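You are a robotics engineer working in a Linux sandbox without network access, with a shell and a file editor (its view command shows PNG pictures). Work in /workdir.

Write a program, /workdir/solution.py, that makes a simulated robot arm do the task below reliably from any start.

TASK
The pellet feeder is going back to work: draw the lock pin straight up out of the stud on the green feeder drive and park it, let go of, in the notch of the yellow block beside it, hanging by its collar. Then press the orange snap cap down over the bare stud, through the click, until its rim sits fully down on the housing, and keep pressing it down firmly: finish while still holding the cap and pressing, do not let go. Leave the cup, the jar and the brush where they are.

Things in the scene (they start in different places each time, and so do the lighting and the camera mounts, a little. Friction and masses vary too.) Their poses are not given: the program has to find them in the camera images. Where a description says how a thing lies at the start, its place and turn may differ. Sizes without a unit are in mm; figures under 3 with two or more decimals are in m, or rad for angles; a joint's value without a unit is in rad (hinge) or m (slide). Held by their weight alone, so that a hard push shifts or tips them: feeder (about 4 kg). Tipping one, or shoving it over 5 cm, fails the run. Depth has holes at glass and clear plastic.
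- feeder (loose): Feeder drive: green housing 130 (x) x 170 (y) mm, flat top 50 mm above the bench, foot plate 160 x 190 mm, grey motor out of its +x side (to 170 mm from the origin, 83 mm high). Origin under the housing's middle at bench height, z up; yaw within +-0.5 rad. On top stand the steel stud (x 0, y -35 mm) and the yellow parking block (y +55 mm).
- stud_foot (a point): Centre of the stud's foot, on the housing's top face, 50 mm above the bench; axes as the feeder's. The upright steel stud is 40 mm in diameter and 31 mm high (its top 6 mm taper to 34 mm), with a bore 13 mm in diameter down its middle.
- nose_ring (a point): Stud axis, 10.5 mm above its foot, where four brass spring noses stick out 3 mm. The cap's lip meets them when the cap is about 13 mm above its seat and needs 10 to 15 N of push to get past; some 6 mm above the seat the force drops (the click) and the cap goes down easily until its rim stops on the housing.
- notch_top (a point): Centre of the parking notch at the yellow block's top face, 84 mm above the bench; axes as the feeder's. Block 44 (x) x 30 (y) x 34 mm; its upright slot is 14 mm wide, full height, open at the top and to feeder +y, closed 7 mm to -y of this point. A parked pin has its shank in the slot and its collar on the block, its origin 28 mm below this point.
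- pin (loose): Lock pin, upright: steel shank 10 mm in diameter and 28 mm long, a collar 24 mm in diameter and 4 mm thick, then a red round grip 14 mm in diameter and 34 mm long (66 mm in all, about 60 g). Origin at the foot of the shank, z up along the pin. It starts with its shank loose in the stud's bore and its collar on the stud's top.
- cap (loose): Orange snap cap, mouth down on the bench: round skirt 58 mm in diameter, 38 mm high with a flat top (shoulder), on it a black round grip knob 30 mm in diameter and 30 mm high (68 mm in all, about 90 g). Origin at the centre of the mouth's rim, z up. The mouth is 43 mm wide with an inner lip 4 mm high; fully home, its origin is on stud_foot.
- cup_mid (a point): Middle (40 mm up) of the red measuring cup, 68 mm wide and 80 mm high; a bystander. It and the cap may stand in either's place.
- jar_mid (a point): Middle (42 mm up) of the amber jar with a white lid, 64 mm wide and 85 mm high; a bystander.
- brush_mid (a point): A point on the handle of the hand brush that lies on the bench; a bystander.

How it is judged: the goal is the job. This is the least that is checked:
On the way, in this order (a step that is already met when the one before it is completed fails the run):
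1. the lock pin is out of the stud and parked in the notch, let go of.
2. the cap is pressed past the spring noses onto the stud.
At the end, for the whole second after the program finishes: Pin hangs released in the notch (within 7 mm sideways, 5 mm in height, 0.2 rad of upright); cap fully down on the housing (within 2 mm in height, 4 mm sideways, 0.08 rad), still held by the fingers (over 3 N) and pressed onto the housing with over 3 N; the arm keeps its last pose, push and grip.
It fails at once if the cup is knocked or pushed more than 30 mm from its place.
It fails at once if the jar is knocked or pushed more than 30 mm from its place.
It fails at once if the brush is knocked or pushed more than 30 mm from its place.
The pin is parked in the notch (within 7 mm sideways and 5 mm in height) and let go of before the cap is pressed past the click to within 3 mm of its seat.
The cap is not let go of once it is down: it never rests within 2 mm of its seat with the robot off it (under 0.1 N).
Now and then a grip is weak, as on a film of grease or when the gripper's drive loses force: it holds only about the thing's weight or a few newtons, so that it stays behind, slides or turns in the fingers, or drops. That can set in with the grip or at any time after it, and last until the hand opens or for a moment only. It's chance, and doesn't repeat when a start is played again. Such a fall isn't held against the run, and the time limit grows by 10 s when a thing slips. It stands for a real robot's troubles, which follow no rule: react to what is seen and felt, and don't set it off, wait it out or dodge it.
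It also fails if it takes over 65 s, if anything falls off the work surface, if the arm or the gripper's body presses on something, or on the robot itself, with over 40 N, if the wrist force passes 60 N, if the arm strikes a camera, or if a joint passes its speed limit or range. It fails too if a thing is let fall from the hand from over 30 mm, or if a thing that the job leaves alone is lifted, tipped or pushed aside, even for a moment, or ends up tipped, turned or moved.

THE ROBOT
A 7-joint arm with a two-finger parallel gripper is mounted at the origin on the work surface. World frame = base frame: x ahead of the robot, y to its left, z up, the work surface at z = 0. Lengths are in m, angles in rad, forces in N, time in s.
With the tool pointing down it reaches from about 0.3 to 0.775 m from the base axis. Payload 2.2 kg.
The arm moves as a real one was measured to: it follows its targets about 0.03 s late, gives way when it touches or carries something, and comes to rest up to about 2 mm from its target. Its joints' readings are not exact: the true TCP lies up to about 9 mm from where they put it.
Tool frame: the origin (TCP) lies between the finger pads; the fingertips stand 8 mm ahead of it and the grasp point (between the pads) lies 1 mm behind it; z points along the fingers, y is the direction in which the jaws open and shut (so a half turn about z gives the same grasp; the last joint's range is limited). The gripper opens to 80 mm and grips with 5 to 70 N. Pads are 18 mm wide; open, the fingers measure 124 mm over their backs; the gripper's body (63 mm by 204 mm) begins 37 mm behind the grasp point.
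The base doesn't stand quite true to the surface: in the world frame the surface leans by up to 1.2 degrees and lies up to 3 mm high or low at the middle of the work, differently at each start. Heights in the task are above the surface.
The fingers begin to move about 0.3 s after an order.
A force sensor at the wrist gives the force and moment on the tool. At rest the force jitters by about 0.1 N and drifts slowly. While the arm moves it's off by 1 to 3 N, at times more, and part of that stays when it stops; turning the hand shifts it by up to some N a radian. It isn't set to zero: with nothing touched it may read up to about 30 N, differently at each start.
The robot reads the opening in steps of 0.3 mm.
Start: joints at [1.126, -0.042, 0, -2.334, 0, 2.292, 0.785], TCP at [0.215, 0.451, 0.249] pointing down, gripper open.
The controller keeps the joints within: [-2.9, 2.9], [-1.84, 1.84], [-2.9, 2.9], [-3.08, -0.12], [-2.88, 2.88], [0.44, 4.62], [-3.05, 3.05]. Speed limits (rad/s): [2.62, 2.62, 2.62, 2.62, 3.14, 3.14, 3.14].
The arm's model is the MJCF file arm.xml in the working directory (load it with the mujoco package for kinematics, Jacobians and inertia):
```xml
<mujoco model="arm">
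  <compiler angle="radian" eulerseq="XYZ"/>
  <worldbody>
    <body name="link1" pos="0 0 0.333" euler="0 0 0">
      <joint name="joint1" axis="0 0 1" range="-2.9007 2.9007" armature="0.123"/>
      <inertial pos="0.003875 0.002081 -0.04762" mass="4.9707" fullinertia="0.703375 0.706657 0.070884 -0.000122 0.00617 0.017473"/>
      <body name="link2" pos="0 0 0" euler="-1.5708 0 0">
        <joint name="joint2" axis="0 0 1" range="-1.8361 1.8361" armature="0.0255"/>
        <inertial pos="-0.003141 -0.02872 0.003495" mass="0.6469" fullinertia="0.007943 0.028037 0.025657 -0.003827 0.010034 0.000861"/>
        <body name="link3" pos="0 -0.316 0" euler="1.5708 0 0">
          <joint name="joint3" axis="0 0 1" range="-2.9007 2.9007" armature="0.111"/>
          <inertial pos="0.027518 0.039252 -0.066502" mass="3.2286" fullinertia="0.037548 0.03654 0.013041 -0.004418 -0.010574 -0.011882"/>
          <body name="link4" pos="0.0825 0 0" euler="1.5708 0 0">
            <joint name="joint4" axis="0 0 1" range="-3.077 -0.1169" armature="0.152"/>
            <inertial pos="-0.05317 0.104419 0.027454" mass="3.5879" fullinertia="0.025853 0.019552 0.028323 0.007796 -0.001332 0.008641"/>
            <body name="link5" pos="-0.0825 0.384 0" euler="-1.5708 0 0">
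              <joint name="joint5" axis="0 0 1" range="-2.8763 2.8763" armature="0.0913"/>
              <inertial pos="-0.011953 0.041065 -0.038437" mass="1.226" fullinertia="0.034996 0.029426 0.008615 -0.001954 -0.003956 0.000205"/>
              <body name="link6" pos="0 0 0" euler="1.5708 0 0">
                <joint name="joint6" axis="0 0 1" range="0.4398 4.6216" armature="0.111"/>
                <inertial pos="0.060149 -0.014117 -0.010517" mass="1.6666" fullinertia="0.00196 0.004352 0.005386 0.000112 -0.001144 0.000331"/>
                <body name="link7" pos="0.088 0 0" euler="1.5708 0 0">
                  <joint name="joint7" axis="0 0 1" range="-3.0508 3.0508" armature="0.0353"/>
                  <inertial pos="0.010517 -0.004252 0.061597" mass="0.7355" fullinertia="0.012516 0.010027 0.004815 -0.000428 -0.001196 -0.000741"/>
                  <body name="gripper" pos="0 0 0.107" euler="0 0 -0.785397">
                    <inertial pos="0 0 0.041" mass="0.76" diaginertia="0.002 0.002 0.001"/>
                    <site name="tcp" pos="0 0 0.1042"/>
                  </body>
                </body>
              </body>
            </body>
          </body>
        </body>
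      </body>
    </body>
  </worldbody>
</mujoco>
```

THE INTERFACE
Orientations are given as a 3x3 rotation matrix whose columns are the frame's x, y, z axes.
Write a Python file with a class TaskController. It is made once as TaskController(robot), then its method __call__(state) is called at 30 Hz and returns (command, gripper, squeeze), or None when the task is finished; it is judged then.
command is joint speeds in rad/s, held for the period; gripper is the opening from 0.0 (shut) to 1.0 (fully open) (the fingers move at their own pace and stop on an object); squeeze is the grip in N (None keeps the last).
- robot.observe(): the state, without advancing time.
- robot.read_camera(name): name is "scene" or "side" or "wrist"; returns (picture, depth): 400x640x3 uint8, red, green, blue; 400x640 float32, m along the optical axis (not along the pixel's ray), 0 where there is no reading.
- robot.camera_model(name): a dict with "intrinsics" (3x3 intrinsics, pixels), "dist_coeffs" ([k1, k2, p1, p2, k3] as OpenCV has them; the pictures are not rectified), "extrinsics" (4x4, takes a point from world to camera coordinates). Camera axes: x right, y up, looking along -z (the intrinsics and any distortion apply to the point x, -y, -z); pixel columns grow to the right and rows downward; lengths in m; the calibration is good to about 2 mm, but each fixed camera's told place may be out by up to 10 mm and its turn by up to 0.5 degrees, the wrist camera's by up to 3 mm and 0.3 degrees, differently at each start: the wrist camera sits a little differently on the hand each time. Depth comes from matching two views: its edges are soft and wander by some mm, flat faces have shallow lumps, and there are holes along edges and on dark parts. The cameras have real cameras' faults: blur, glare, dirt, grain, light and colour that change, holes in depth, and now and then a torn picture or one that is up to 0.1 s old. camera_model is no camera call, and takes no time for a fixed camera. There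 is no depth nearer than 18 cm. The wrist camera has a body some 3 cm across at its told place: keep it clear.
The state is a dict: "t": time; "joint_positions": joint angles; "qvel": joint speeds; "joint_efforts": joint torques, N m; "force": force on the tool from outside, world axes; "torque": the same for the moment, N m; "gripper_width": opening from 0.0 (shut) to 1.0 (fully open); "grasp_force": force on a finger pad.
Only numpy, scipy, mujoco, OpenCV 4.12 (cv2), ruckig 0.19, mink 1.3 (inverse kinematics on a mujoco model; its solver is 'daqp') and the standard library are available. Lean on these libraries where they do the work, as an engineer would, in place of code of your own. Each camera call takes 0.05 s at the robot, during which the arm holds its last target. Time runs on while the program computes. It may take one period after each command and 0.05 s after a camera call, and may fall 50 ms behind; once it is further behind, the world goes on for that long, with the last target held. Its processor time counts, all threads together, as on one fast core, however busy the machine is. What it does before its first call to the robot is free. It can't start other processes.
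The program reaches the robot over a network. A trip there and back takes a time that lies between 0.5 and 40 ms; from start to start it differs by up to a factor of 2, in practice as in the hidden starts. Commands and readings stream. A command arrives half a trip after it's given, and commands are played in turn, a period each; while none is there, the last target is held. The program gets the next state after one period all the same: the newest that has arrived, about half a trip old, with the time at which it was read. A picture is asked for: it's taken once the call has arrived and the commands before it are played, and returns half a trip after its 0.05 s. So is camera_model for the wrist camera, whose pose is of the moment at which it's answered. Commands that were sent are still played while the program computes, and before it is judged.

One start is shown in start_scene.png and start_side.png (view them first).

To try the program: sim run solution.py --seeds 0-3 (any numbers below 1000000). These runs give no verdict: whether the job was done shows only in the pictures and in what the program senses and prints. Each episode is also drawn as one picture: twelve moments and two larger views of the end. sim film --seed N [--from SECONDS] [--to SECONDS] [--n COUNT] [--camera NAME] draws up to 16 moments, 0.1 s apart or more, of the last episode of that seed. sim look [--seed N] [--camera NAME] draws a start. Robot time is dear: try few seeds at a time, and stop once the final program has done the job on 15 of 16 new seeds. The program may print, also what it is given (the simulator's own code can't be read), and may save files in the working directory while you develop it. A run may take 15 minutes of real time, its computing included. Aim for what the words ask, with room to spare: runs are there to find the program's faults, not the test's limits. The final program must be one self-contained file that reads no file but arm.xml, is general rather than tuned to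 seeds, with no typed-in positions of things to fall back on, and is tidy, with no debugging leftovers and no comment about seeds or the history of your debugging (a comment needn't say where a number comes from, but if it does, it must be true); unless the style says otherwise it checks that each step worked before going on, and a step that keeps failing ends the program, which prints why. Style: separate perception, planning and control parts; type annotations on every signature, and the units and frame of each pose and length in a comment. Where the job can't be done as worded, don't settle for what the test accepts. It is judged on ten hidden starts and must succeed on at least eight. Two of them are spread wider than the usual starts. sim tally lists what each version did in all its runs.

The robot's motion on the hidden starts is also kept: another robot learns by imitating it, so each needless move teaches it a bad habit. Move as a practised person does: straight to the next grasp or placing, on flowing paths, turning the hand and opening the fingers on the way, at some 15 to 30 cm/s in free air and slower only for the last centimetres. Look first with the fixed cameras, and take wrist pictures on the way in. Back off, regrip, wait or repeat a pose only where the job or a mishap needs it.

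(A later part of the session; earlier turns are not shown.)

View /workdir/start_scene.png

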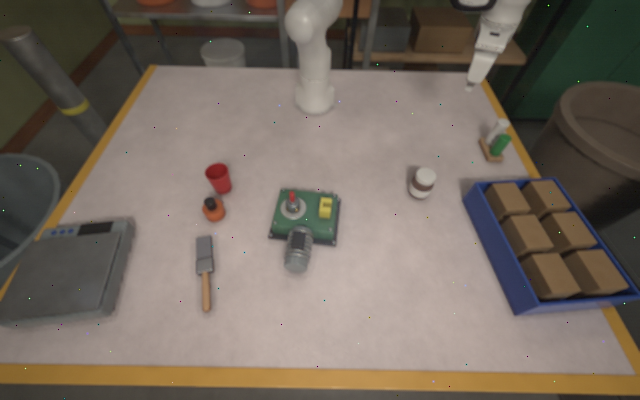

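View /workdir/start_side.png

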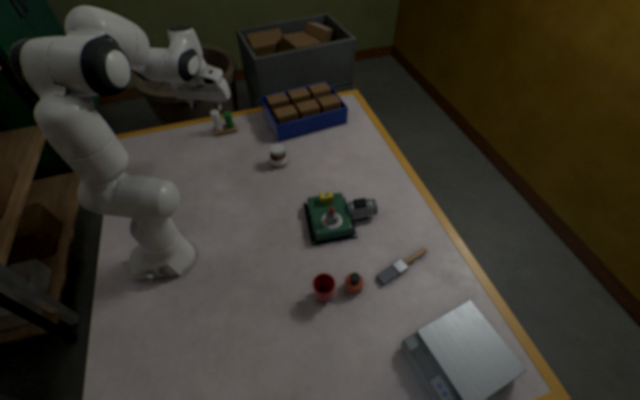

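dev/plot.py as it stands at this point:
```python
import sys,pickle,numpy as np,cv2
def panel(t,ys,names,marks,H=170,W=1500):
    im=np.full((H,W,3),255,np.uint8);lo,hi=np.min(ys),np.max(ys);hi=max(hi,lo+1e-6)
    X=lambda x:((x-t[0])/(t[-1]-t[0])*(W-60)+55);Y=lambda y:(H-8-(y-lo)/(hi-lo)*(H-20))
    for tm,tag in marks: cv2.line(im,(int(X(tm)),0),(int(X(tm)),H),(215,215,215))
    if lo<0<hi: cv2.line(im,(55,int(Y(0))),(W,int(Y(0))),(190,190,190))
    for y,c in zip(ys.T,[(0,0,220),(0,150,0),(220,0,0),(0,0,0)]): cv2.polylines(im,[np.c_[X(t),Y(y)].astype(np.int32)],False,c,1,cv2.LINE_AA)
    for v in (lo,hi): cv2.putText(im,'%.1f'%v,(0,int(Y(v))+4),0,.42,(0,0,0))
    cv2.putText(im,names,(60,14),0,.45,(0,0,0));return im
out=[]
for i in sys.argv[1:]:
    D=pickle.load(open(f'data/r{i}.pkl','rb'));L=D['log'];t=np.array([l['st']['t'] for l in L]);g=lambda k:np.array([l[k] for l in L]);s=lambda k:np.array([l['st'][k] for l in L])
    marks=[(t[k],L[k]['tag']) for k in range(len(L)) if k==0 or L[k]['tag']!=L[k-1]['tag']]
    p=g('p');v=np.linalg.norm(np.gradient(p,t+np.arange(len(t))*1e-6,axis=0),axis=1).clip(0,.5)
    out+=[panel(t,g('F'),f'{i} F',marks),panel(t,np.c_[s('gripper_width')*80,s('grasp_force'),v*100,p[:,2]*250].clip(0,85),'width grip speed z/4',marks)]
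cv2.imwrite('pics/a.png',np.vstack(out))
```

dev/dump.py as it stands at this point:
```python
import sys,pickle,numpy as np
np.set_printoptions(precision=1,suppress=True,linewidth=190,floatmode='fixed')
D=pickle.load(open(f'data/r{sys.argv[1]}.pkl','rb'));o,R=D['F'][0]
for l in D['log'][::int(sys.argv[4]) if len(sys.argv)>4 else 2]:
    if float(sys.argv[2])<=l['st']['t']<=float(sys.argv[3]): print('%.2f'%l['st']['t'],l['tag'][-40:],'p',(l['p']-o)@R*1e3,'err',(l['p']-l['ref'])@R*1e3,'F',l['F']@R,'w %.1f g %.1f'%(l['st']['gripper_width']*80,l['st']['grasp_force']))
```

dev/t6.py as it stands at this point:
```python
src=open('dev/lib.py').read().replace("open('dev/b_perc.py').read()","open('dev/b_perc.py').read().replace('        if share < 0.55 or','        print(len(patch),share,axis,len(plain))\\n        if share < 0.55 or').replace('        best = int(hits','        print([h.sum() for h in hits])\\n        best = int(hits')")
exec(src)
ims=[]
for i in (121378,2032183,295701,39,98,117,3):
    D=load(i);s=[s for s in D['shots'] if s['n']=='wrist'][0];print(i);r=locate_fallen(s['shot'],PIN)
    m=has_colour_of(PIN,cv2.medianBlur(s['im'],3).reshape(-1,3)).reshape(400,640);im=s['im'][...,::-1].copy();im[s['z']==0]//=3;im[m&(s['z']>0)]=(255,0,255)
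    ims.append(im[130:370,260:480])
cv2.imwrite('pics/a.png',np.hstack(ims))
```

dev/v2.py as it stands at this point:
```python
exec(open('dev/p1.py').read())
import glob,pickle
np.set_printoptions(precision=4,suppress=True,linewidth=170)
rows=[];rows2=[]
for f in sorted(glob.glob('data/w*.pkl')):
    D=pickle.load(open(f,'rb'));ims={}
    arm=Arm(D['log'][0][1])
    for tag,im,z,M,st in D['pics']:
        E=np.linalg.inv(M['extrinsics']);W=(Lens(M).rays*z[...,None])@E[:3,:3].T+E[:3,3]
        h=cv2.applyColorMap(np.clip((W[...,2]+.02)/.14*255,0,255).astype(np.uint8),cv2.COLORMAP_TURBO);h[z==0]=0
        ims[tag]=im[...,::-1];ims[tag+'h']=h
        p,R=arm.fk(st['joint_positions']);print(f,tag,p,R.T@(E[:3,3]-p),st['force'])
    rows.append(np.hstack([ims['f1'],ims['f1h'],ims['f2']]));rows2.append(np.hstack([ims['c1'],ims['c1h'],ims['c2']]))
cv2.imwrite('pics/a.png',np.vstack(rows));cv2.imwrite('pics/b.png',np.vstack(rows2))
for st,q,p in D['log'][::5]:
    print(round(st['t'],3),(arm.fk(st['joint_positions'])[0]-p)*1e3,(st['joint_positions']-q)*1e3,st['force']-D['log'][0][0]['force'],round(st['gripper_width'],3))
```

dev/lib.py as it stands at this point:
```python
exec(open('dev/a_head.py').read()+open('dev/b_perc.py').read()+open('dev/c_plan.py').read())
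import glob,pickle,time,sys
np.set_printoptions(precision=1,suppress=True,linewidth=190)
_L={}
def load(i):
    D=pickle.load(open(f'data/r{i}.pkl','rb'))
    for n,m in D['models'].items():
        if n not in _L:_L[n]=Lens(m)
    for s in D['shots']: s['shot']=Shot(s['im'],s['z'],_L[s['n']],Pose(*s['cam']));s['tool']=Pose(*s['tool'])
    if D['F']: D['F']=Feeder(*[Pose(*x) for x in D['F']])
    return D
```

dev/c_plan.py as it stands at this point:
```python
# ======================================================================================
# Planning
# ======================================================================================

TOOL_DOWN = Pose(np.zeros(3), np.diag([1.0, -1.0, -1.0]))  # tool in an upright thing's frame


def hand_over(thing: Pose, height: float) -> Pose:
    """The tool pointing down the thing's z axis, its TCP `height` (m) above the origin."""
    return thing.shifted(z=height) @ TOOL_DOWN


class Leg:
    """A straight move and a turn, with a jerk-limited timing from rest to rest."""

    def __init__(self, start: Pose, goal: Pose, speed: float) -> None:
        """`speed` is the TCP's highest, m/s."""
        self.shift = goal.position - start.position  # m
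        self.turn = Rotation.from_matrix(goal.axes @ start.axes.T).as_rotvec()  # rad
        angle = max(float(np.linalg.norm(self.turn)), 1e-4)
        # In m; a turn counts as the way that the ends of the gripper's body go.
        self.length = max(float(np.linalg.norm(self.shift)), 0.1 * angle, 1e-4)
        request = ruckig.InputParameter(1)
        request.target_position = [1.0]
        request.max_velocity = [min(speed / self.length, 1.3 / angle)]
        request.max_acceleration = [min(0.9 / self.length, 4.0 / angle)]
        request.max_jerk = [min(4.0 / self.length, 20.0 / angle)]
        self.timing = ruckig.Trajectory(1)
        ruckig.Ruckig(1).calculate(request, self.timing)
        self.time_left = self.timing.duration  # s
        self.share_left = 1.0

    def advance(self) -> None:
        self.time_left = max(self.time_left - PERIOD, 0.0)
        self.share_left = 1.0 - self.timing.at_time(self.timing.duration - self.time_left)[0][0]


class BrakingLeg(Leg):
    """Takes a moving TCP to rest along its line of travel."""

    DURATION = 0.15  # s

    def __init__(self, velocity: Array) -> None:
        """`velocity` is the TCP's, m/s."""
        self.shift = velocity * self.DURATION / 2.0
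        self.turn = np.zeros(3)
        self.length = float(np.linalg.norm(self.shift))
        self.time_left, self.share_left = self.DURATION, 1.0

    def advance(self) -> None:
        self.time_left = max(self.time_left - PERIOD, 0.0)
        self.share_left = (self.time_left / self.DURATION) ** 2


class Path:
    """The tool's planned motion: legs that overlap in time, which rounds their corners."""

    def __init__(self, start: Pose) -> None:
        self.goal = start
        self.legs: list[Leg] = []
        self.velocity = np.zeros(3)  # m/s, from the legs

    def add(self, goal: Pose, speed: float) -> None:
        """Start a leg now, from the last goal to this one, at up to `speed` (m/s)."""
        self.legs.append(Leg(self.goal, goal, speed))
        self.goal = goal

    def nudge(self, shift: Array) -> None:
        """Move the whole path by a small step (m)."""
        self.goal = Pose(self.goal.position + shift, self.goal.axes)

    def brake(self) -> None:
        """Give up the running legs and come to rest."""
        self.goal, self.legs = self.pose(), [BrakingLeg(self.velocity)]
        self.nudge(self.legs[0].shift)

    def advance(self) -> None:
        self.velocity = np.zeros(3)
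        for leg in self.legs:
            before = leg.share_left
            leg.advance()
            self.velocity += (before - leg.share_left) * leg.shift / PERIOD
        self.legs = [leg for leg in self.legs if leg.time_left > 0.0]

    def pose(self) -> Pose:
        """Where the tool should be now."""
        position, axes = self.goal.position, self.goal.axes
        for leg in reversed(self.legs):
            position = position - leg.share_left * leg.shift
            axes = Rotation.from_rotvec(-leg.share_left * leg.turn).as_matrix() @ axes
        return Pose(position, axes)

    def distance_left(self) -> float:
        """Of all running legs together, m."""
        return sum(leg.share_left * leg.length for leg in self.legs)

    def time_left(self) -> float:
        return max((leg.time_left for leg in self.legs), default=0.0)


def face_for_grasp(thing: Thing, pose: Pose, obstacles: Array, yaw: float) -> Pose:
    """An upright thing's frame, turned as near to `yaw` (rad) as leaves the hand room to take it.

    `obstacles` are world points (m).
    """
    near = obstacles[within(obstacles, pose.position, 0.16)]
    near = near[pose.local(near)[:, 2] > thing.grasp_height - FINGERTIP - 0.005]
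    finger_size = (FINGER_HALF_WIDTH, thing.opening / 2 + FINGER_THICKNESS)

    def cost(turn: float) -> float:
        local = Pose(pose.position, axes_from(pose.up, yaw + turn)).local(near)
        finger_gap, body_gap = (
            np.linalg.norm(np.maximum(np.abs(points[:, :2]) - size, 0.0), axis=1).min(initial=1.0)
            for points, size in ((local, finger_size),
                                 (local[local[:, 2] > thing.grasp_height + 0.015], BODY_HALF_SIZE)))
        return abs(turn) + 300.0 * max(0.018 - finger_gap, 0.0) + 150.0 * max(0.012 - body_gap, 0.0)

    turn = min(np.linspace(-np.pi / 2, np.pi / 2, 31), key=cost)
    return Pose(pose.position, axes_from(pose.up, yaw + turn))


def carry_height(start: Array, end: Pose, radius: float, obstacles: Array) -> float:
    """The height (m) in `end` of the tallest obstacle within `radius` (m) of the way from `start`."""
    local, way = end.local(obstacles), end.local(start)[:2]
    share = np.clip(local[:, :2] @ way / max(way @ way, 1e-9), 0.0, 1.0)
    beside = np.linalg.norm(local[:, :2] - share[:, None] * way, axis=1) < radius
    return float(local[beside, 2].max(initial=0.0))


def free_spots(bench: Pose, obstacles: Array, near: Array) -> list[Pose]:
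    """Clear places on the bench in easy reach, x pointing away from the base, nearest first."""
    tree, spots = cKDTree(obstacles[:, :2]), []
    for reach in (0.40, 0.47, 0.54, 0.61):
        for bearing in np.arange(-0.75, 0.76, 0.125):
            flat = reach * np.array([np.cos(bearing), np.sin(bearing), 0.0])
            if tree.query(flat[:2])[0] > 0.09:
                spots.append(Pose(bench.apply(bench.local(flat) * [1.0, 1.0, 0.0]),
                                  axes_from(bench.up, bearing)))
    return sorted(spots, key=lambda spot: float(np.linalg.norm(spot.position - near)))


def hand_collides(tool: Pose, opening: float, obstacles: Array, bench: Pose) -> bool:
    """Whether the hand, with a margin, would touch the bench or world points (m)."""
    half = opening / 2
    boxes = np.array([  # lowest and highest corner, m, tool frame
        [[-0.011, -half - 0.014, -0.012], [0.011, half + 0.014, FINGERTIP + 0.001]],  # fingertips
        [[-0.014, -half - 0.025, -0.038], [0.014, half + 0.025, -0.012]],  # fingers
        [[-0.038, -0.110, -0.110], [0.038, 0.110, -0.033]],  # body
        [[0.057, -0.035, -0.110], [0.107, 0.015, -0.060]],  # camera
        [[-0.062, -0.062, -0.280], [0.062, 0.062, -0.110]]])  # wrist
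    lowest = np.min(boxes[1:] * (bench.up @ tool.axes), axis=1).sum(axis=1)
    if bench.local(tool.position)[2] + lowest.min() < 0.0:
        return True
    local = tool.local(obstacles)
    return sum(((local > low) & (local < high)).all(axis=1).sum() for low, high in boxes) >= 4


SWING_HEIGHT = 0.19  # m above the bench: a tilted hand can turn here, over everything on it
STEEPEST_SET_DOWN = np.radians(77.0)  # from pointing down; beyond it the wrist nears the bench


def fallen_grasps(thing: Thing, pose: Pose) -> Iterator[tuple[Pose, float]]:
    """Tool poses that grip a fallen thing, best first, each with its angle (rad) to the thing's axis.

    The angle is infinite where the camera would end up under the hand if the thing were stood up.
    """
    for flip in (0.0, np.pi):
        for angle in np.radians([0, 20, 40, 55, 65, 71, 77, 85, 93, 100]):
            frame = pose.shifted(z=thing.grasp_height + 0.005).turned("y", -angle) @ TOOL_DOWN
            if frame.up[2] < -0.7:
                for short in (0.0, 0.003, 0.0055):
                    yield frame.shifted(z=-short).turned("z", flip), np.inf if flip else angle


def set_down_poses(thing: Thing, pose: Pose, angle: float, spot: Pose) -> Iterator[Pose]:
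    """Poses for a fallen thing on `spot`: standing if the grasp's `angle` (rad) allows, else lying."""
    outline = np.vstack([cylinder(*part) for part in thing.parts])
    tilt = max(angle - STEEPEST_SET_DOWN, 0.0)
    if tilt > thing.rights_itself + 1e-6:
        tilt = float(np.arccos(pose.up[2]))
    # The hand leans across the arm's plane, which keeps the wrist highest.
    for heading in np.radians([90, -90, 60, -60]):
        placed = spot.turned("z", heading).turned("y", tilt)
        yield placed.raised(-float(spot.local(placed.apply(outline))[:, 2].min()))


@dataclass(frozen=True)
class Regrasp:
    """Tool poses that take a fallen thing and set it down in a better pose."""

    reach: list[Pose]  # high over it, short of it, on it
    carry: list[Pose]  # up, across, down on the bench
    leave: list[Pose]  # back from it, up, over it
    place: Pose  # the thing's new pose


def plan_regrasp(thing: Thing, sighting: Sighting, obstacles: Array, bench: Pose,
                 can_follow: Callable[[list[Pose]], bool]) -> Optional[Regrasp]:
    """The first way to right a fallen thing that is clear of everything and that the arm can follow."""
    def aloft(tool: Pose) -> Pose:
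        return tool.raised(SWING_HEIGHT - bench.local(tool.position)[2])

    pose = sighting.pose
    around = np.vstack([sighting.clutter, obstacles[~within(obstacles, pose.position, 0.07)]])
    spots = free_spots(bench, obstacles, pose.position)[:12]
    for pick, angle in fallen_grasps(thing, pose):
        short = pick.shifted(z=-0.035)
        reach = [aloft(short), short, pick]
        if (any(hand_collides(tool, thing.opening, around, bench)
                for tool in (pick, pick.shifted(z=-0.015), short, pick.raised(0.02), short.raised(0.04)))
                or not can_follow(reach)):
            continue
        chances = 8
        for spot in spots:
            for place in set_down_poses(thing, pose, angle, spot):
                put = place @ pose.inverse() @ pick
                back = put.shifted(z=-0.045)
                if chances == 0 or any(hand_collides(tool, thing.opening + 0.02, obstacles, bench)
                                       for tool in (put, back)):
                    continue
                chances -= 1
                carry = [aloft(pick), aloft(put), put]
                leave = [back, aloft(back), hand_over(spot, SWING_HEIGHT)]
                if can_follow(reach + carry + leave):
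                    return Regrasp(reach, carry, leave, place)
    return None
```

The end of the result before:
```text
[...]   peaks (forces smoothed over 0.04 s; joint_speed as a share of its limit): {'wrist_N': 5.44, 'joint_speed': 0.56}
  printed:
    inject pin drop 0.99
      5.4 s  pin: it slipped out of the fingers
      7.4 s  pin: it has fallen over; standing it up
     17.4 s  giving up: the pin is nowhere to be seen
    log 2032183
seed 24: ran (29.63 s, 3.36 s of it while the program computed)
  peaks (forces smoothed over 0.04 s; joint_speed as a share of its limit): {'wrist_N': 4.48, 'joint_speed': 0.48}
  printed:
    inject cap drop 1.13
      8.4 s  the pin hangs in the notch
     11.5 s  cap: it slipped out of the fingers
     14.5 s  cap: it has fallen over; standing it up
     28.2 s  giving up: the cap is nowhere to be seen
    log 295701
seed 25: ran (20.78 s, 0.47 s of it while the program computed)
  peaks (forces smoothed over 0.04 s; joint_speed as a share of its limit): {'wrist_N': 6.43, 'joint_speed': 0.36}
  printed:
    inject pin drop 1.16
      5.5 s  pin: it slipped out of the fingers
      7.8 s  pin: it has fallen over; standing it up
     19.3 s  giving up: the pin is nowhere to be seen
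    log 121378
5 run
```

```bash
cd /workdir; sim film --seed 23 --from 8 --to 16 --n 16 --camera side; sim film --seed 24 --from 18 --to 27 --n 16 --camera side; python dev/plot.py 2032183 295701 121378; cat > dev/shots.py <<'E'
exec(open('dev/lib.py').read())
ims=[]
for i in sys.argv[2:]:
    D=load(i);w=[s for s in D['shots'] if s['t']>5][-int(sys.argv[1]):]
    ims.append(np.hstack([cv2.putText(cv2.resize(s['im'][...,::-1],(384,240)),'%.1f'%s['t'],(3,15),0,.5,(0,255,255)) for s in w]+[np.zeros((240,384,3),np.uint8)]*(int(sys.argv[1])-len(w))))
cv2.imwrite('pics/b.png',np.vstack(ims))
E
python dev/shots.py 5 1691498 977243 2032183 295701 121378; ls pics/part*
```

View /workdir/pics/b.png

```text
picture: /workdir/pics/part_1_23.png
picture: /workdir/pics/part_2_24.png
pics/part_0_6.png
pics/part_1_23.png
pics/part_2_24.png
```

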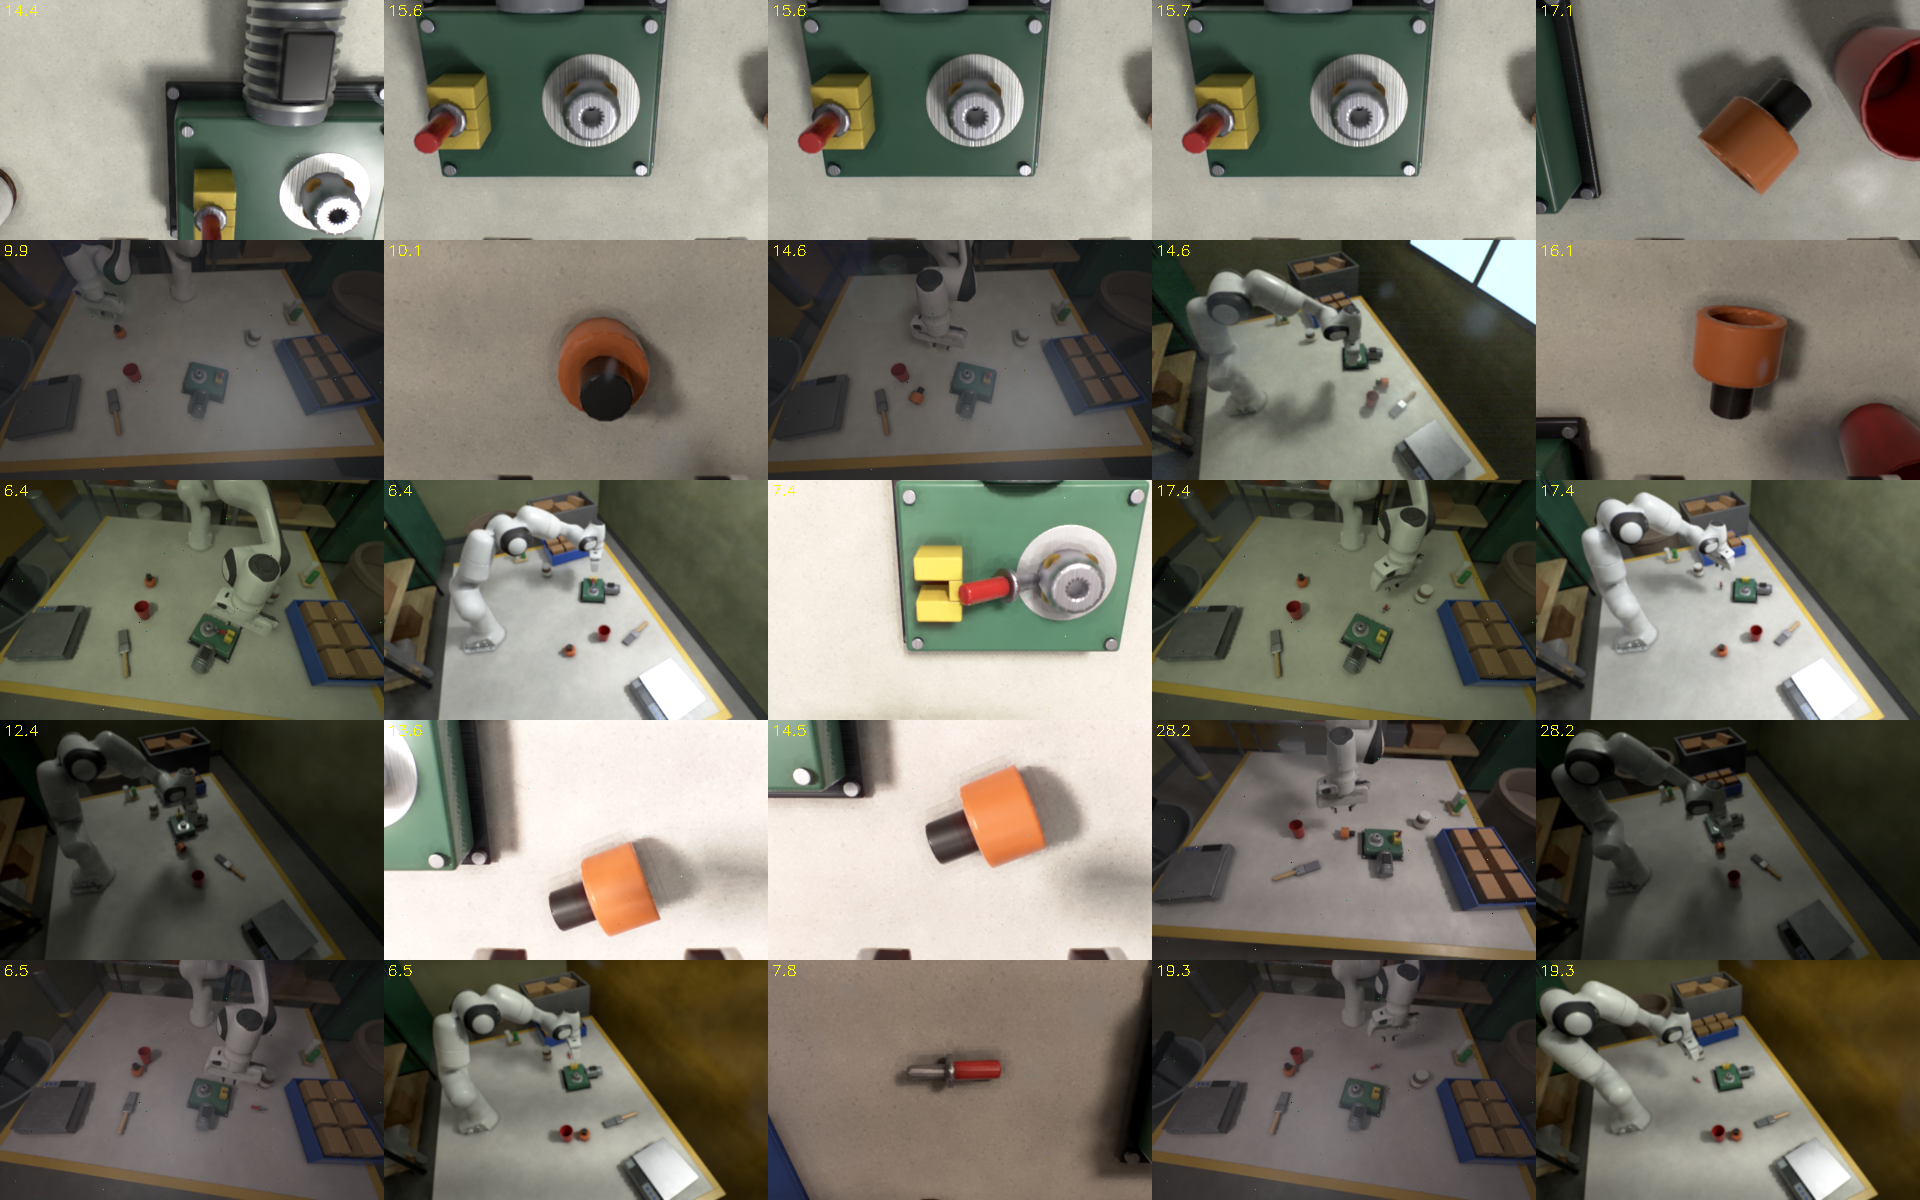

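```bash
cd /workdir; sim film --seed 25 --from 9 --to 19 --n 16 --camera scene; cat > dev/t7.py <<'E'
exec(open('dev/lib.py').read()+open('dev/d_ctrl.py').read())
for a in sys.argv[1:]:
    i,nm,tt=a.split(':');D=load(i);th={'cap':CAP,'pin':PIN}[nm];tt=float(tt)
    S=Survey(D['shots'][0]['shot']);stud,cap=S.find_stud(),S.find_cap();P=S.obstacles()
    pin = within(P, stud.position, 0.025) & (stud.local(P)[:, 2] > STUD_HEIGHT);O=P[~pin & ~within(P, cap.position, SKIRT_RADIUS + 0.006)]
    bench=D['F'].stud.shifted(z=-.05)
    for s in D['shots'][1:]:
        if s['n']!='wrist' and s['t']>5: print(' strays',s['n'],round(s['t'],1),[bench.local(p)*1e3 for p in Survey(s['shot']).find_strays(th,O)])
    s=min([s for s in D['shots'] if s['n']=='wrist'],key=lambda s:abs(s['t']-tt));si=locate_fallen(s['shot'],th)
    print(i,si.pose.position*1e3,si.pose.up*100,bench.local(si.pose.position)*1e3)
    l=min(D['log'],key=lambda l:abs(l['st']['t']-tt));arm=Arm();arm.start(l['st'])
    n=[0]
    def cf(r):
        ok=arm.can_follow(r);n[0]+=1
        print('   follow',len(r),ok,arm.data.qpos*57.3,round(arm.data.body('link6').xpos[2],3));return ok
    t=time.time();p=plan_regrasp(th,si,O,bench,cf);print(' plan',p and (p.place.position*1e3,p.place.up*100,p.reach[2].up*100),time.time()-t,n)
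E
OMP_NUM_THREADS=1 python dev/t7.py 1691498:cap:17.1 977243:cap:16.1 295701:cap:14.5 121378:pin:7.8| sed 's/array//g'; python dev/dump.py 121378 15.5 18 3
```

View /workdir/pics/part_1_23.png

```text
picture: /workdir/pics/part_3_25.png
 strays scene 8.6 [([ 216.5, -199. ,   42.3]), ([ 83.6, -23.6,  11.3])]
 strays scene 13.0 [([   4.2, -173.6,   49.1]), ([81. , 92.3, 12.7])]
 strays side 13.0 [([  -6.3, -188.3,   45.4])]
1691498 [ 405.  -119.7   39.2] [ 61.9 -66.6 -41.6] [ -30.8 -160.4   41.8]
 plan None 0.07416844367980957 [0]
 strays scene 9.9 [([-135.2, -470.1,   33.5])]
 strays scene 14.6 [([ 157.9, -174.5,   58.5])]
 strays side 14.6 [([ 146.2, -188.3,   51.5]), ([-95.9, 466.2, 106.3])]
977243 [ 718.2 -166.8   23.1] [-91.1  41.2   2.4] [ 169.  -183.    27.7]
 plan None 0.11986160278320312 [0]
 strays scene 8.4 [([  81. , -260.2,   34.9])]
 strays scene 12.4 [([ -44.1, -135.4,   41.5])]
 strays side 12.4 [([ -62.3, -155.2,   40.1])]
 strays scene 28.2 [([ -30.4, -141. ,   43.3])]
 strays side 28.2 [([ -40.4, -156.4,   39.4])]
295701 [435.6  -7.3  21.1] [-38.9  92.1   1.2] [ -79.8 -171.3   27.8]
   follow 3 True [   4.6   20.    -0.  -146.4  -67.   161.1    1.6] 0.248
   follow 9 False [ -13.3   -3.8    9.8 -151.2   74.8  154.9  -50. ] 0.375
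   follow 9 False [ -18.9  -15.2   15.9 -162.7   75.4  153.3  -48.1] 0.377
   follow 9 False [ -21.4  -14.    22.3 -162.8  -60.7  171.1   29.6] 0.369
   follow 9 False [  13.8    4.5    6.8 -145.6  -60.9  107.5 -173.1] 0.35
   follow 9 False [ -26.1  -15.    15.8 -162.7   75.4  153.4  -48.1] 0.376
   follow 9 False [  20.5   -9.    -3.8 -161.8  -86.2  123.9 -173.1] 0.354
   follow 9 False [   6.6    4.6    6.8 -145.5  -60.9  107.5 -173.1] 0.35
   follow 9 False [ -33.2  -14.8   15.8 -162.6   75.3  153.4  -48.1] 0.376
   follow 3 True [   2.1   21.1   -0.  -147.1  -57.8  166.4   -9.2] 0.239
   follow 9 False [ -14.8  -14.9   11.3 -162.8   79.4  153.3  -51.8] 0.377
   follow 9 False [ -16.5  -12.9   15.4 -165.   -45.6  176.5    8.2] 0.356
   follow 9 False [ -21.9  -14.7   11.3 -162.7   79.3  153.4  -51.8] 0.376
   follow 9 False [  19.9   -8.7   -3.8 -162.4  -90.   123.6 -173.1] 0.35
   follow 9 False [ -29.1  -14.5   11.3 -162.6   79.3  153.4  -51.8] 0.376
   follow 9 False [  12.6   -8.5   -3.7 -162.3  -90.   123.6 -173.1] 0.35
   follow 9 False [ -16.1  -16.4   25.7 -167.3  -40.5  176.5   16. ] 0.357
   follow 9 False [  20.9  -15.7   11.6 -163.1   79.5  153.4  -51.8] 0.379
   follow 3 True [   2.3   20.5   -0.  -147.5  -56.8  166.2  -10. ] 0.242
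   follow 9 False [ -15.1  -15.    11.4 -162.8   79.2  153.2  -51.8] 0.377
   follow 9 False [ -16.4  -13.    15.5 -165.1  -45.6  176.5    8.4] 0.357
   follow 9 False [ -22.2  -14.8   11.3 -162.8   79.2  153.2  -51.8] 0.376
   follow 9 False [  20.8   -8.7   -4.2 -162.4  -89.6  123.3 -173.1] 0.35
   follow 9 False [ -29.3  -14.6   11.3 -162.7   79.2  153.3  -51.8] 0.376
   follow 9 False [  13.6   -8.6   -4.2 -162.3  -89.6  123.3 -173.1] 0.35
   follow 9 False [ -16.   -16.4   25.8 -167.4  -40.4  176.5   16.2] 0.357
   follow 9 False [  20.7  -15.8   11.6 -163.2   79.3  153.2  -51.8] 0.379
   follow 3 True [   2.4   20.    -0.  -147.8  -56.   166.1  -10.7] 0.244
   follow 9 False [ -15.3  -15.1   11.4 -162.9   79.1  153.1  -51.9] 0.377
   follow 9 False [ -16.3  -13.1   15.5 -165.1  -45.6  176.4    8.6] 0.357
   follow 9 False [ -22.4  -14.9   11.4 -162.8   79.   153.1  -51.9] 0.377
   follow 9 False [  21.2   -8.8   -4.2 -162.4  -89.2  123.1 -173.1] 0.35
   follow 9 False [ -29.5  -14.7   11.3 -162.7   79.   153.1  -51.9] 0.376
   follow 9 False [  14.    -8.6   -4.3 -162.4  -89.2  123.2 -173.1] 0.35
   follow 9 False [ -15.9  -16.5   25.9 -167.4  -40.4  176.4   16.3] 0.357
   follow 9 False [  20.5  -15.9   11.7 -163.3   79.2  153.1  -51.8] 0.379
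   follow 3 True [   2.7   20.8   -0.  -150.1  -27.9  171.4  -37.6] 0.233
   follow 9 False [ -10.6   -3.4    8.2 -150.8   77.5  155.9  -49.8] 0.374
   follow 9 False [ -14.1  -14.6   11.2 -162.5   79.8  153.7  -51.8] 0.377
   follow 9 False [ -14.1  -11.1   15.8 -170.8  -11.9  190.4  -13.4] 0.326
   follow 9 False [ -21.2  -14.4   11.2 -162.4   79.8  153.8  -51.8] 0.376
   follow 9 False [  16.6   -8.5   -1.8 -162.2  -91.   124.4 -173.1] 0.35
   follow 9 False [ -28.3  -14.2   11.2 -162.4   79.8  153.8  -51.7] 0.376
   follow 9 False [   9.4   -8.4   -1.7 -162.2  -91.   124.4 -173.1] 0.35
   follow 9 False [ -10.6  -14.7   21.8 -171.4  -18.7  186.2    0.8] 0.335
   follow 3 True [   2.9   20.1   -0.  -150.4  -26.9  171.   -38.4] 0.236
   follow 9 False [ -14.4  -14.7   11.3 -162.6   79.6  153.6  -51.8] 0.377
   follow 9 False [ -14.2  -11.2   16.  -170.8  -12.1  190.3  -13. ] 0.326
   follow 9 False [ -21.5  -14.5   11.2 -162.5   79.6  153.6  -51.8] 0.376
   follow 9 False [  17.8   -8.6   -2.5 -162.3  -90.6  124.1 -173.1] 0.35
   follow 9 False [ -28.6  -14.3   11.2 -162.5   79.6  153.7  -51.8] 0.376
   follow 9 False [  10.6   -8.4   -2.5 -162.2  -90.6  124.1 -173.1] 0.35
   follow 9 False [ -10.6  -14.8   22.  -171.5  -18.7  186.1    1. ] 0.336
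   follow 9 False [  21.4  -15.5   11.5 -163.    79.8  153.6  -51.7] 0.379
   follow 3 True [   3.1   19.6   -0.  -150.6  -26.1  170.8  -39.1] 0.239
   follow 9 False [ -14.6  -14.8   11.3 -162.7   79.5  153.4  -51.8] 0.377
   follow 9 False [ -14.3  -11.3   16.2 -170.9  -12.3  190.3  -12.8] 0.326
   follow 9 False [ -21.7  -14.6   11.3 -162.6   79.5  153.5  -51.8] 0.376
   follow 9 False [  18.8   -8.6   -3.1 -162.3  -90.3  123.8 -173.1] 0.35
   follow 9 False [ -28.8  -14.4   11.2 -162.5   79.5  153.5  -51.8] 0.376
   follow 9 False [  11.6   -8.5   -3.1 -162.3  -90.3  123.9 -173.1] 0.35
   follow 9 False [ -10.6  -14.9   22.1 -171.5  -18.7  186.1    1.1] 0.336
   follow 9 False [  21.2  -15.6   11.6 -163.1   79.7  153.5  -51.8] 0.379
   follow 3 True [   8.2   20.6    0.  -149.5   18.4  168.6  -77.8] 0.236
   follow 9 False [  -9.8   -3.2    7.9 -150.6   77.8  156.2  -49.7] 0.374
   follow 9 False [ -13.3  -14.3   11.  -162.3   80.2  154.1  -51.7] 0.376
   follow 9 False [  24.8  -11.4  -11.5 -165.2   51.   181.7  -70.1] 0.35
   follow 9 False [ -20.4  -14.1   11.  -162.2   80.2  154.2  -51.7] 0.376
   follow 9 False [  13.5   -8.4    0.2 -162.1  -91.9  125.2 -173.1] 0.35
   follow 9 False [ -27.6  -13.9   11.  -162.1   80.2  154.2  -51.7] 0.376
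   follow 9 False [   6.3   -8.2    0.2 -162.   -91.9  125.2 -173.1] 0.35
   follow 9 False [  33.1  -11.9   -7.4 -168.1   50.9  187.8  -56.4] 0.341
   follow 3 True [   8.    20.     0.  -149.7   17.8  168.2  -77.3] 0.239
   follow 9 False [ -10.1   -3.3    8.  -150.7   77.7  156.1  -49.7] 0.374
   follow 9 False [ -13.6  -14.4   11.1 -162.4   80.1  154.   -51.7] 0.377
   follow 9 False [  24.8  -11.5  -11.4 -165.3   51.   181.8  -69.9] 0.35
   follow 9 False [ -20.7  -14.2   11.1 -162.3   80.   154.   -51.7] 0.376
   follow 9 False [  14.6   -8.5   -0.5 -162.1  -91.6  124.9 -173.1] 0.35
   follow 9 False [ -27.9  -14.1   11.1 -162.2   80.   154.1  -51.7] 0.376
   follow 9 False [   7.4   -8.3   -0.5 -162.1  -91.6  124.9 -173.1] 0.35
   follow 9 False [  33.1  -11.9   -7.3 -168.2   50.9  187.8  -56.2] 0.341
   follow 3 True [   7.9   19.5    0.  -149.9   17.3  167.9  -76.9] 0.241
   follow 9 False [ -10.4   -3.3    8.1 -150.8   77.6  156.   -49.8] 0.374
   follow 9 False [ -13.8  -14.5   11.2 -162.5   79.9  153.8  -51.7] 0.377
   follow 9 False [  24.9  -11.5  -11.3 -165.3   51.   181.8  -69.8] 0.35
   follow 9 False [ -21.   -14.3   11.1 -162.4   79.9  153.9  -51.7] 0.376
   follow 9 False [  15.6   -8.5   -1.2 -162.2  -91.3  124.6 -173.1] 0.35
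   follow 9 False [ -28.1  -14.1   11.1 -162.3   79.9  153.9  -51.7] 0.376
   follow 9 False [   8.4   -8.3   -1.1 -162.1  -91.3  124.7 -173.1] 0.35
   follow 9 False [  33.1  -11.9   -7.2 -168.2   50.8  187.9  -56. ] 0.34
   follow 3 True [   7.6   20.9    0.  -146.7   34.6  161.6  -93.8] 0.242
   follow 9 True [  -0.5   -0.1   -0.  -142.6    1.3  142.6   43.5] 0.394
 plan (([470. ,   0.1,  22.5]), ([ -0. , 100. ,   2.5]), ([ -7.2,  17.1, -98.3])) 3.7944047451019287 [92]
 strays scene 6.5 [([  7.2, 241.4,  13.6]), ([ -32. , -334.3,   21.5]), ([ -53.2, -346.7,   38.8])]
 strays side 6.5 [([ 10.4, 252.3,  23.1]), ([ -42.2, -374.2,   20.2])]
 strays scene 19.3 [([ -33. , -343.9,   26.5]), ([-182.9,   55.8,   11.3])]
 strays side 19.3 [([-181.9,   63.8,   21.7]), ([ -45.1, -377.1,   21.3])]
121378 [596.1 358.4   8.2] [-14.1 -98.1 -13.4] [  1.7 292.9  16.1]
   follow 3 True [  27.    45.9    0.  -103.3   43.6  155.2  131.2] 0.206
   follow 9 False [  41.8   14.8  -11.3 -124.6  -29.   144.9  173.1] 0.382
   follow 9 False [  40.    15.3   -9.7 -121.4  -15.5  136.   173.1] 0.394
   follow 9 False [  31.    23.2  -13.4 -110.7   43.6  116.2  173.1] 0.389
   follow 9 False [  41.6   11.5  -11.5 -129.2  -27.4  146.7  173.1] 0.383
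   follow 9 False [  41.8   14.8  -10.1 -122.7  -15.8  138.4  173.1] 0.392
   follow 9 False [  34.5   23.3  -15.3 -110.5   42.2  116.8  173.1] 0.391
   follow 9 False [  43.8   11.2  -12.4 -130.2  -27.2  149.4  173.1] 0.38
   follow 9 False [  37.8   15.7   -9.1 -120.5  -15.2  133.8  173.1] 0.397
   follow 3 True [  27.1   46.1    0.  -102.5   24.2  154.   149. ] 0.208
   follow 9 False [  38.3   19.9  -11.4 -117.9   21.9  146.5  173.1] 0.376
   follow 9 True [  28.4  -10.4    0.  -153.2    0.6  141.4   44.3] 0.402
 plan (([351. , 191.8,  15.4]), ([ 47.2, -87. , -14.1]), ([  3.1,  21.8, -97.5])) 0.3620312213897705 [12]
15.51 park_pin/recover/regrasp/lower p [-188.9   52.3  -17.2] err [ 0.0 -0.9  3.0] F [ 0.6 -0.1 -0.6] w 12.8 g 50.0
15.61 park_pin/recover/regrasp/lower p [-188.8   52.6  -21.1] err [ 0.2 -0.7  4.2] F [ 0.1 -0.5 -0.0] w 12.8 g 50.0
15.71 park_pin/recover/regrasp/lower p [-189.0   52.5  -25.7] err [-0.2 -1.1  4.6] F [ 0.6 -0.2  0.2] w 12.8 g 50.0
15.81 park_pin/recover/regrasp/lower p [-188.8   52.8  -31.0] err [-0.2 -1.1  2.4] F [-0.5 -0.2 -0.4] w 12.8 g 50.0
15.91 park_pin/recover/regrasp/lower p [-188.4   53.4  -34.5] err [ 0.2 -0.6  0.7] F [-0.1  0.0 -0.5] w 12.8 g 50.0
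16.01 park_pin/recover/regrasp/lower p [-188.0   53.8  -34.7] err [ 0.8 -0.1  2.2] F [-0.2  0.1  1.1] w 12.8 g 50.0
16.11 park_pin/recover/regrasp/open p [-187.9   53.7  -35.1] err [ 0.9 -0.1  3.0] F [-0.8 -0.4  6.1] w 12.8 g 50.0
16.21 park_pin/recover/regrasp/open p [-187.9   53.8  -35.1] err [ 0.9 -0.1  1.8] F [-0.8 -0.7  6.7] w 12.8 g 50.0
16.31 park_pin/recover/regrasp/open p [-187.7   53.9  -35.0] err [1.1 0.0 0.6] F [-0.8 -0.1  5.0] w 12.8 g 50.0
16.41 park_pin/recover/regrasp/open p [-187.7   53.9  -35.0] err [1.1 0.0 0.6] F [-0.6  0.3  3.5] w 12.8 g 50.0
16.51 park_pin/recover/regrasp/open p [-187.8   53.9  -35.0] err [1.0 0.0 0.6] F [-0.3  0.3  0.3] w 18.2 g 0.0
16.61 park_pin/recover/regrasp/open p [-187.7   53.9  -35.0] err [1.1 0.0 0.6] F [-0.4  0.5  0.3] w 27.4 g 0.0
16.71 park_pin/recover/regrasp/move p [-187.8   53.9  -35.0] err [ 1.0  0.2 -0.0] F [-0.3  0.2  0.4] w 33.2 g 0.0
16.81 park_pin/recover/regrasp/move p [-187.6   54.0  -34.8] err [ 0.4  1.1 -4.4] F [-0.3 -0.1  0.1] w 33.8 g 0.0
16.91 park_pin/recover/regrasp/move p [-186.1   54.2  -31.1] err [  0.6   3.2 -10.6] F [ 0.2  0.6 -0.9] w 34.1 g 0.0
17.01 park_pin/recover/regrasp/move p [-184.1   52.7  -19.6] err [  0.9   4.1 -11.3] F [-0.3  0.5 -0.2] w 34.1 g 0.0
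17.11 park_pin/recover/regrasp/move p [-182.0   49.4   -4.5] err [ 1.5  2.8 -6.7] F [0.3 0.9 0.1] w 34.1 g 0.0
17.21 park_pin/recover/regrasp/move p [-180.9   46.7    6.5] err [ 1.9  1.1 -2.4] F [ 0.1 -0.2  1.4] w 34.1 g 0.0
17.31 park_pin/recover/regrasp/move p [-181.0   46.0   11.4] err [ 1.8  0.7 -5.3] F [ 0.2 -0.3 -0.2] w 34.1 g 0.0
17.41 park_pin/recover/regrasp/move p [-181.0   46.7   17.2] err [  2.1   1.4 -13.4] F [-0.0  0.1 -1.3] w 34.1 g 0.0
17.51 park_pin/recover/regrasp/move p [-180.6   47.3   32.3] err [  3.0   2.2 -15.8] F [-0.9  0.4 -1.1] w 34.1 g 0.0
17.61 park_pin/recover/regrasp/move p [-180.9   46.9   53.6] err [  3.1   2.1 -12.4] F [ 0.7 -0.8  0.5] w 34.1 g 0.0
17.71 park_pin/recover/regrasp/move p [-182.1   46.3   73.0] err [  2.3   1.6 -11.1] F [ 0.5 -0.6  0.4] w 34.1 g 0.0
17.81 park_pin/recover/regrasp/move p [-182.8   46.1   89.5] err [  2.0   1.6 -12.5] F [ 0.8 -0.3 -0.2] w 34.1 g 0.0
17.91 park_pin/recover/regrasp/move p [-183.7   45.8  106.6] err [  1.6   1.5 -12.8] F [-0.3  0.1 -0.1] w 34.1 g 0.0
```

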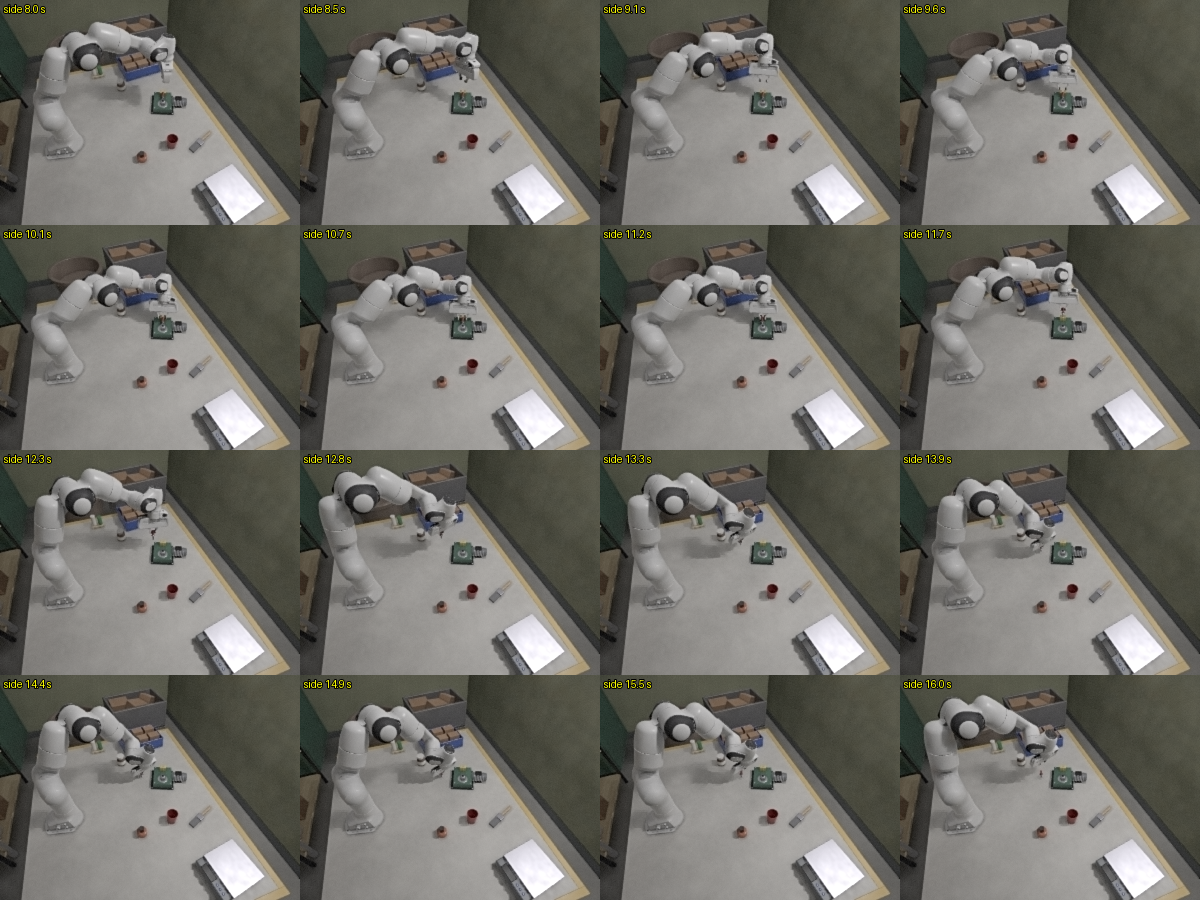

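```bash
cd /workdir; python - <<'E'
s=open('dev/c_plan.py').read()
s=s.replace('''        request.max_velocity = [min(speed / self.length, 1.3 / angle)]
''','''        # Tilting the hand swings the wrist joints far more than turning it about the vertical does.
        tilt = max(float(np.linalg.norm(self.turn[:2])), 1e-4)
        request.max_velocity = [min(speed / self.length, 1.3 / angle, 0.7 / tilt)]
''')
open('dev/c_plan.py','w').write(s)
E
cat > dev/t8.py <<'E'
exec(open('dev/lib.py').read()+open('dev/d_ctrl.py').read())
D=load(977243);arm=Arm();arm.start(D['log'][100]['st'])
for r in (.4,.47,.54,.61):
  for hd in (-120,-90,-60,-30,0,30,60,90,120,150,180):
    sp=Pose(np.array([r,0,0]),np.eye(3));pl=sp.turned('z',np.radians(hd))
    put=pl.shifted(z=.052).turned('y',-np.radians(77))@TOOL_DOWN
    ok=arm.can_follow([hand_over(sp.turned('z',np.radians(hd/2)),.19),hand_over(pl,.19),put.raised(.138),put])
    print(r,hd,ok,arm.data.qpos*57.3,round(arm.data.body('link6').xpos[2],3))
s=[s for s in D['shots'] if s['n']=='wrist'][-1];si=locate_fallen(s['shot'],CAP);bench=D['F'].stud.shifted(z=-.05)
c=si.pose.local(si.clutter);m=(np.abs(c)<[.02,.06,.09]).all(1);print(m.sum(),c[m][::max(1,m.sum()//15)]*1e3)
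E
OMP_NUM_THREADS=1 python dev/t8.py
```

```text
0.4 -120 False [ -12.2   -9.6   14.8 -150.7   -8.6  135.1  173.1] 0.409
0.4 -90 False [   2.3   -7.7    7.7 -150.3  -38.9  129.3  173.1] 0.402
0.4 -60 False [   3.   -12.3    7.6 -158.6  -69.5  138.5  173.1] 0.385
0.4 -30 False [ -35.3  -18.1   30.3 -164.1  -73.6  174.6  143.2] 0.376
0.4 0 False [   0.7   -9.3   -0.5 -174.6    0.5  201.7   44.6] 0.308
0.4 30 False [  35.3  -18.1  -30.3 -164.1   73.6  174.6  -53.2] 0.376
0.4 60 True [ -27.7   30.7   -0.  -145.4   91.5  103.1 -131. ] 0.185
0.4 90 True [ -26.1   36.6   -0.  -129.9   61.8   96.8 -122.8] 0.183
0.4 120 True [ -20.    43.9   -0.  -113.1   38.9   85.1 -120.4] 0.182
0.4 150 True [ -10.9   50.3    0.   -98.8   19.4   73.8 -124.9] 0.184
0.4 180 True [   0.    53.1   -0.   -92.8   -0.    68.9 -135. ] 0.185
0.47 -120 False [   9.5    1.5   -7.9 -138.    -9.9  133.7  173.1] 0.409
0.47 -90 False [  16.6    3.6   -7.  -137.   -41.2  125.8  173.1] 0.399
0.47 -60 False [   6.4   -1.2    3.  -146.4  -72.   136.6  173.1] 0.382
0.47 -30 False [ -28.    -4.9   24.2 -152.3  -61.7  167.9  130.3] 0.374
0.47 0 False [   0.    30.6   -0.  -159.7   -0.   263.1   45. ] 0.171
0.47 30 False [  28.    -4.9  -24.2 -152.3   61.7  167.9  -40.3] 0.374
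0.47 60 True [ -22.9   34.3   -0.  -135.7   94.7  104.  -124.7] 0.184
0.47 90 True [ -22.9   41.7    0.  -118.4   64.2   94.7 -116.7] 0.181
0.47 120 True [ -18.3   51.1    0.   -98.    41.2   79.6 -114.7] 0.18
0.47 150 True [ -10.2   60.5    0.   -78.3   21.5   64.2 -120.7] 0.183
0.47 180 False [   0.    47.8   -0.   -77.5   -0.    50.4 -135. ] 0.33
0.54 -120 False [  27.    15.1  -24.3 -120.7   -8.8  125.   173.1] 0.409
0.54 -90 False [  28.4   16.4  -17.8 -122.1  -42.4  120.2  173.1] 0.386
0.54 -60 False [  16.3    9.2   -7.  -134.1  -73.5  134.3  173.1] 0.374
0.54 -30 False [  36.2    7.5  -39.5 -138.7  -80.5  167.8  149.8] 0.374
0.54 0 False [   0.    43.3   -0.  -143.2   -0.   263.1   45. ] 0.116
0.54 30 False [ -36.1    7.5   39.5 -138.7   80.5  167.8  -59.8] 0.374
0.54 60 True [ -19.4   39.     0.  -124.7   96.5  105.5 -118.3] 0.182
0.54 90 True [ -20.5   48.     0.  -105.2   66.    92.7 -110. ] 0.177
0.54 120 True [ -17.    60.6    0.   -79.2   43.9   73.3 -107.7] 0.176
0.54 150 False [  -9.8   55.3    0.   -63.1   24.8   51.  -112.1] 0.334
0.54 180 False [   0.    54.8    0.   -59.8   -0.    51.2 -135. ] 0.363
0.61 -120 True [ 37.1  83.9 -42.8 -52.6 -11.5  73.8 173.1] 0.152
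0.61 -90 True [ 58.1  72.5 -49.2 -93.4 -23.5 114.8 173.1] 0.152
0.61 -60 False [  16.9   19.4   -7.5 -121.1  -75.5  130.9  173.1] 0.361
0.61 -30 False [   8.6   15.1   -8.1 -126.  -104.8  156.9  173.1] 0.37
0.61 0 False [  -0.    46.     0.  -131.4   -0.   254.4   45. ] 0.113
0.61 30 True [ -10.9   38.4    0.8 -125.5  136.   115.4 -123.9] 0.184
0.61 60 True [ -16.6   44.7    0.  -112.3   97.2  107.2 -111.6] 0.178
0.61 90 True [ -18.6   56.     0.   -89.5   67.5   90.5 -102.5] 0.172
0.61 120 True [-16.3  76.5   0.  -49.6  48.5  64.2 -96.7] 0.167
0.61 150 False [  -8.9   66.6    1.3  -37.7   22.9   50.9 -107.2] 0.368
0.61 180 False [  -0.    63.6    0.   -39.4   -0.    53.2 -135. ] 0.393
22 [[18.6 33.4  5.1]
 [16.8 33.2 21.3]
 [19.6 33.9 23.1]
 [15.5 33.1 27.2]
 [14.9 33.1 39. ]
 [17.6 33.8 41.1]
 [19.  34.3 42.6]
 [17.7 33.9 46.9]
 [18.8 31.1 51.6]
 [-0.6 23.4 44.2]
 [19.6 22.9 56.7]
 [12.  17.6 55.5]
 [10.7 17.  58.8]
 [18.7 19.  68.8]
 [19.9 19.3 70.4]
 [10.9 17.5 68.8]
 [17.9 18.2 77.8]
 [15.8 15.7 81. ]
 [ 3.9  0.5 77.5]
 [11.5  3.8 82.7]
 [ 0.6  5.5 76. ]
 [ 6.6  9.6 79.2]]
```

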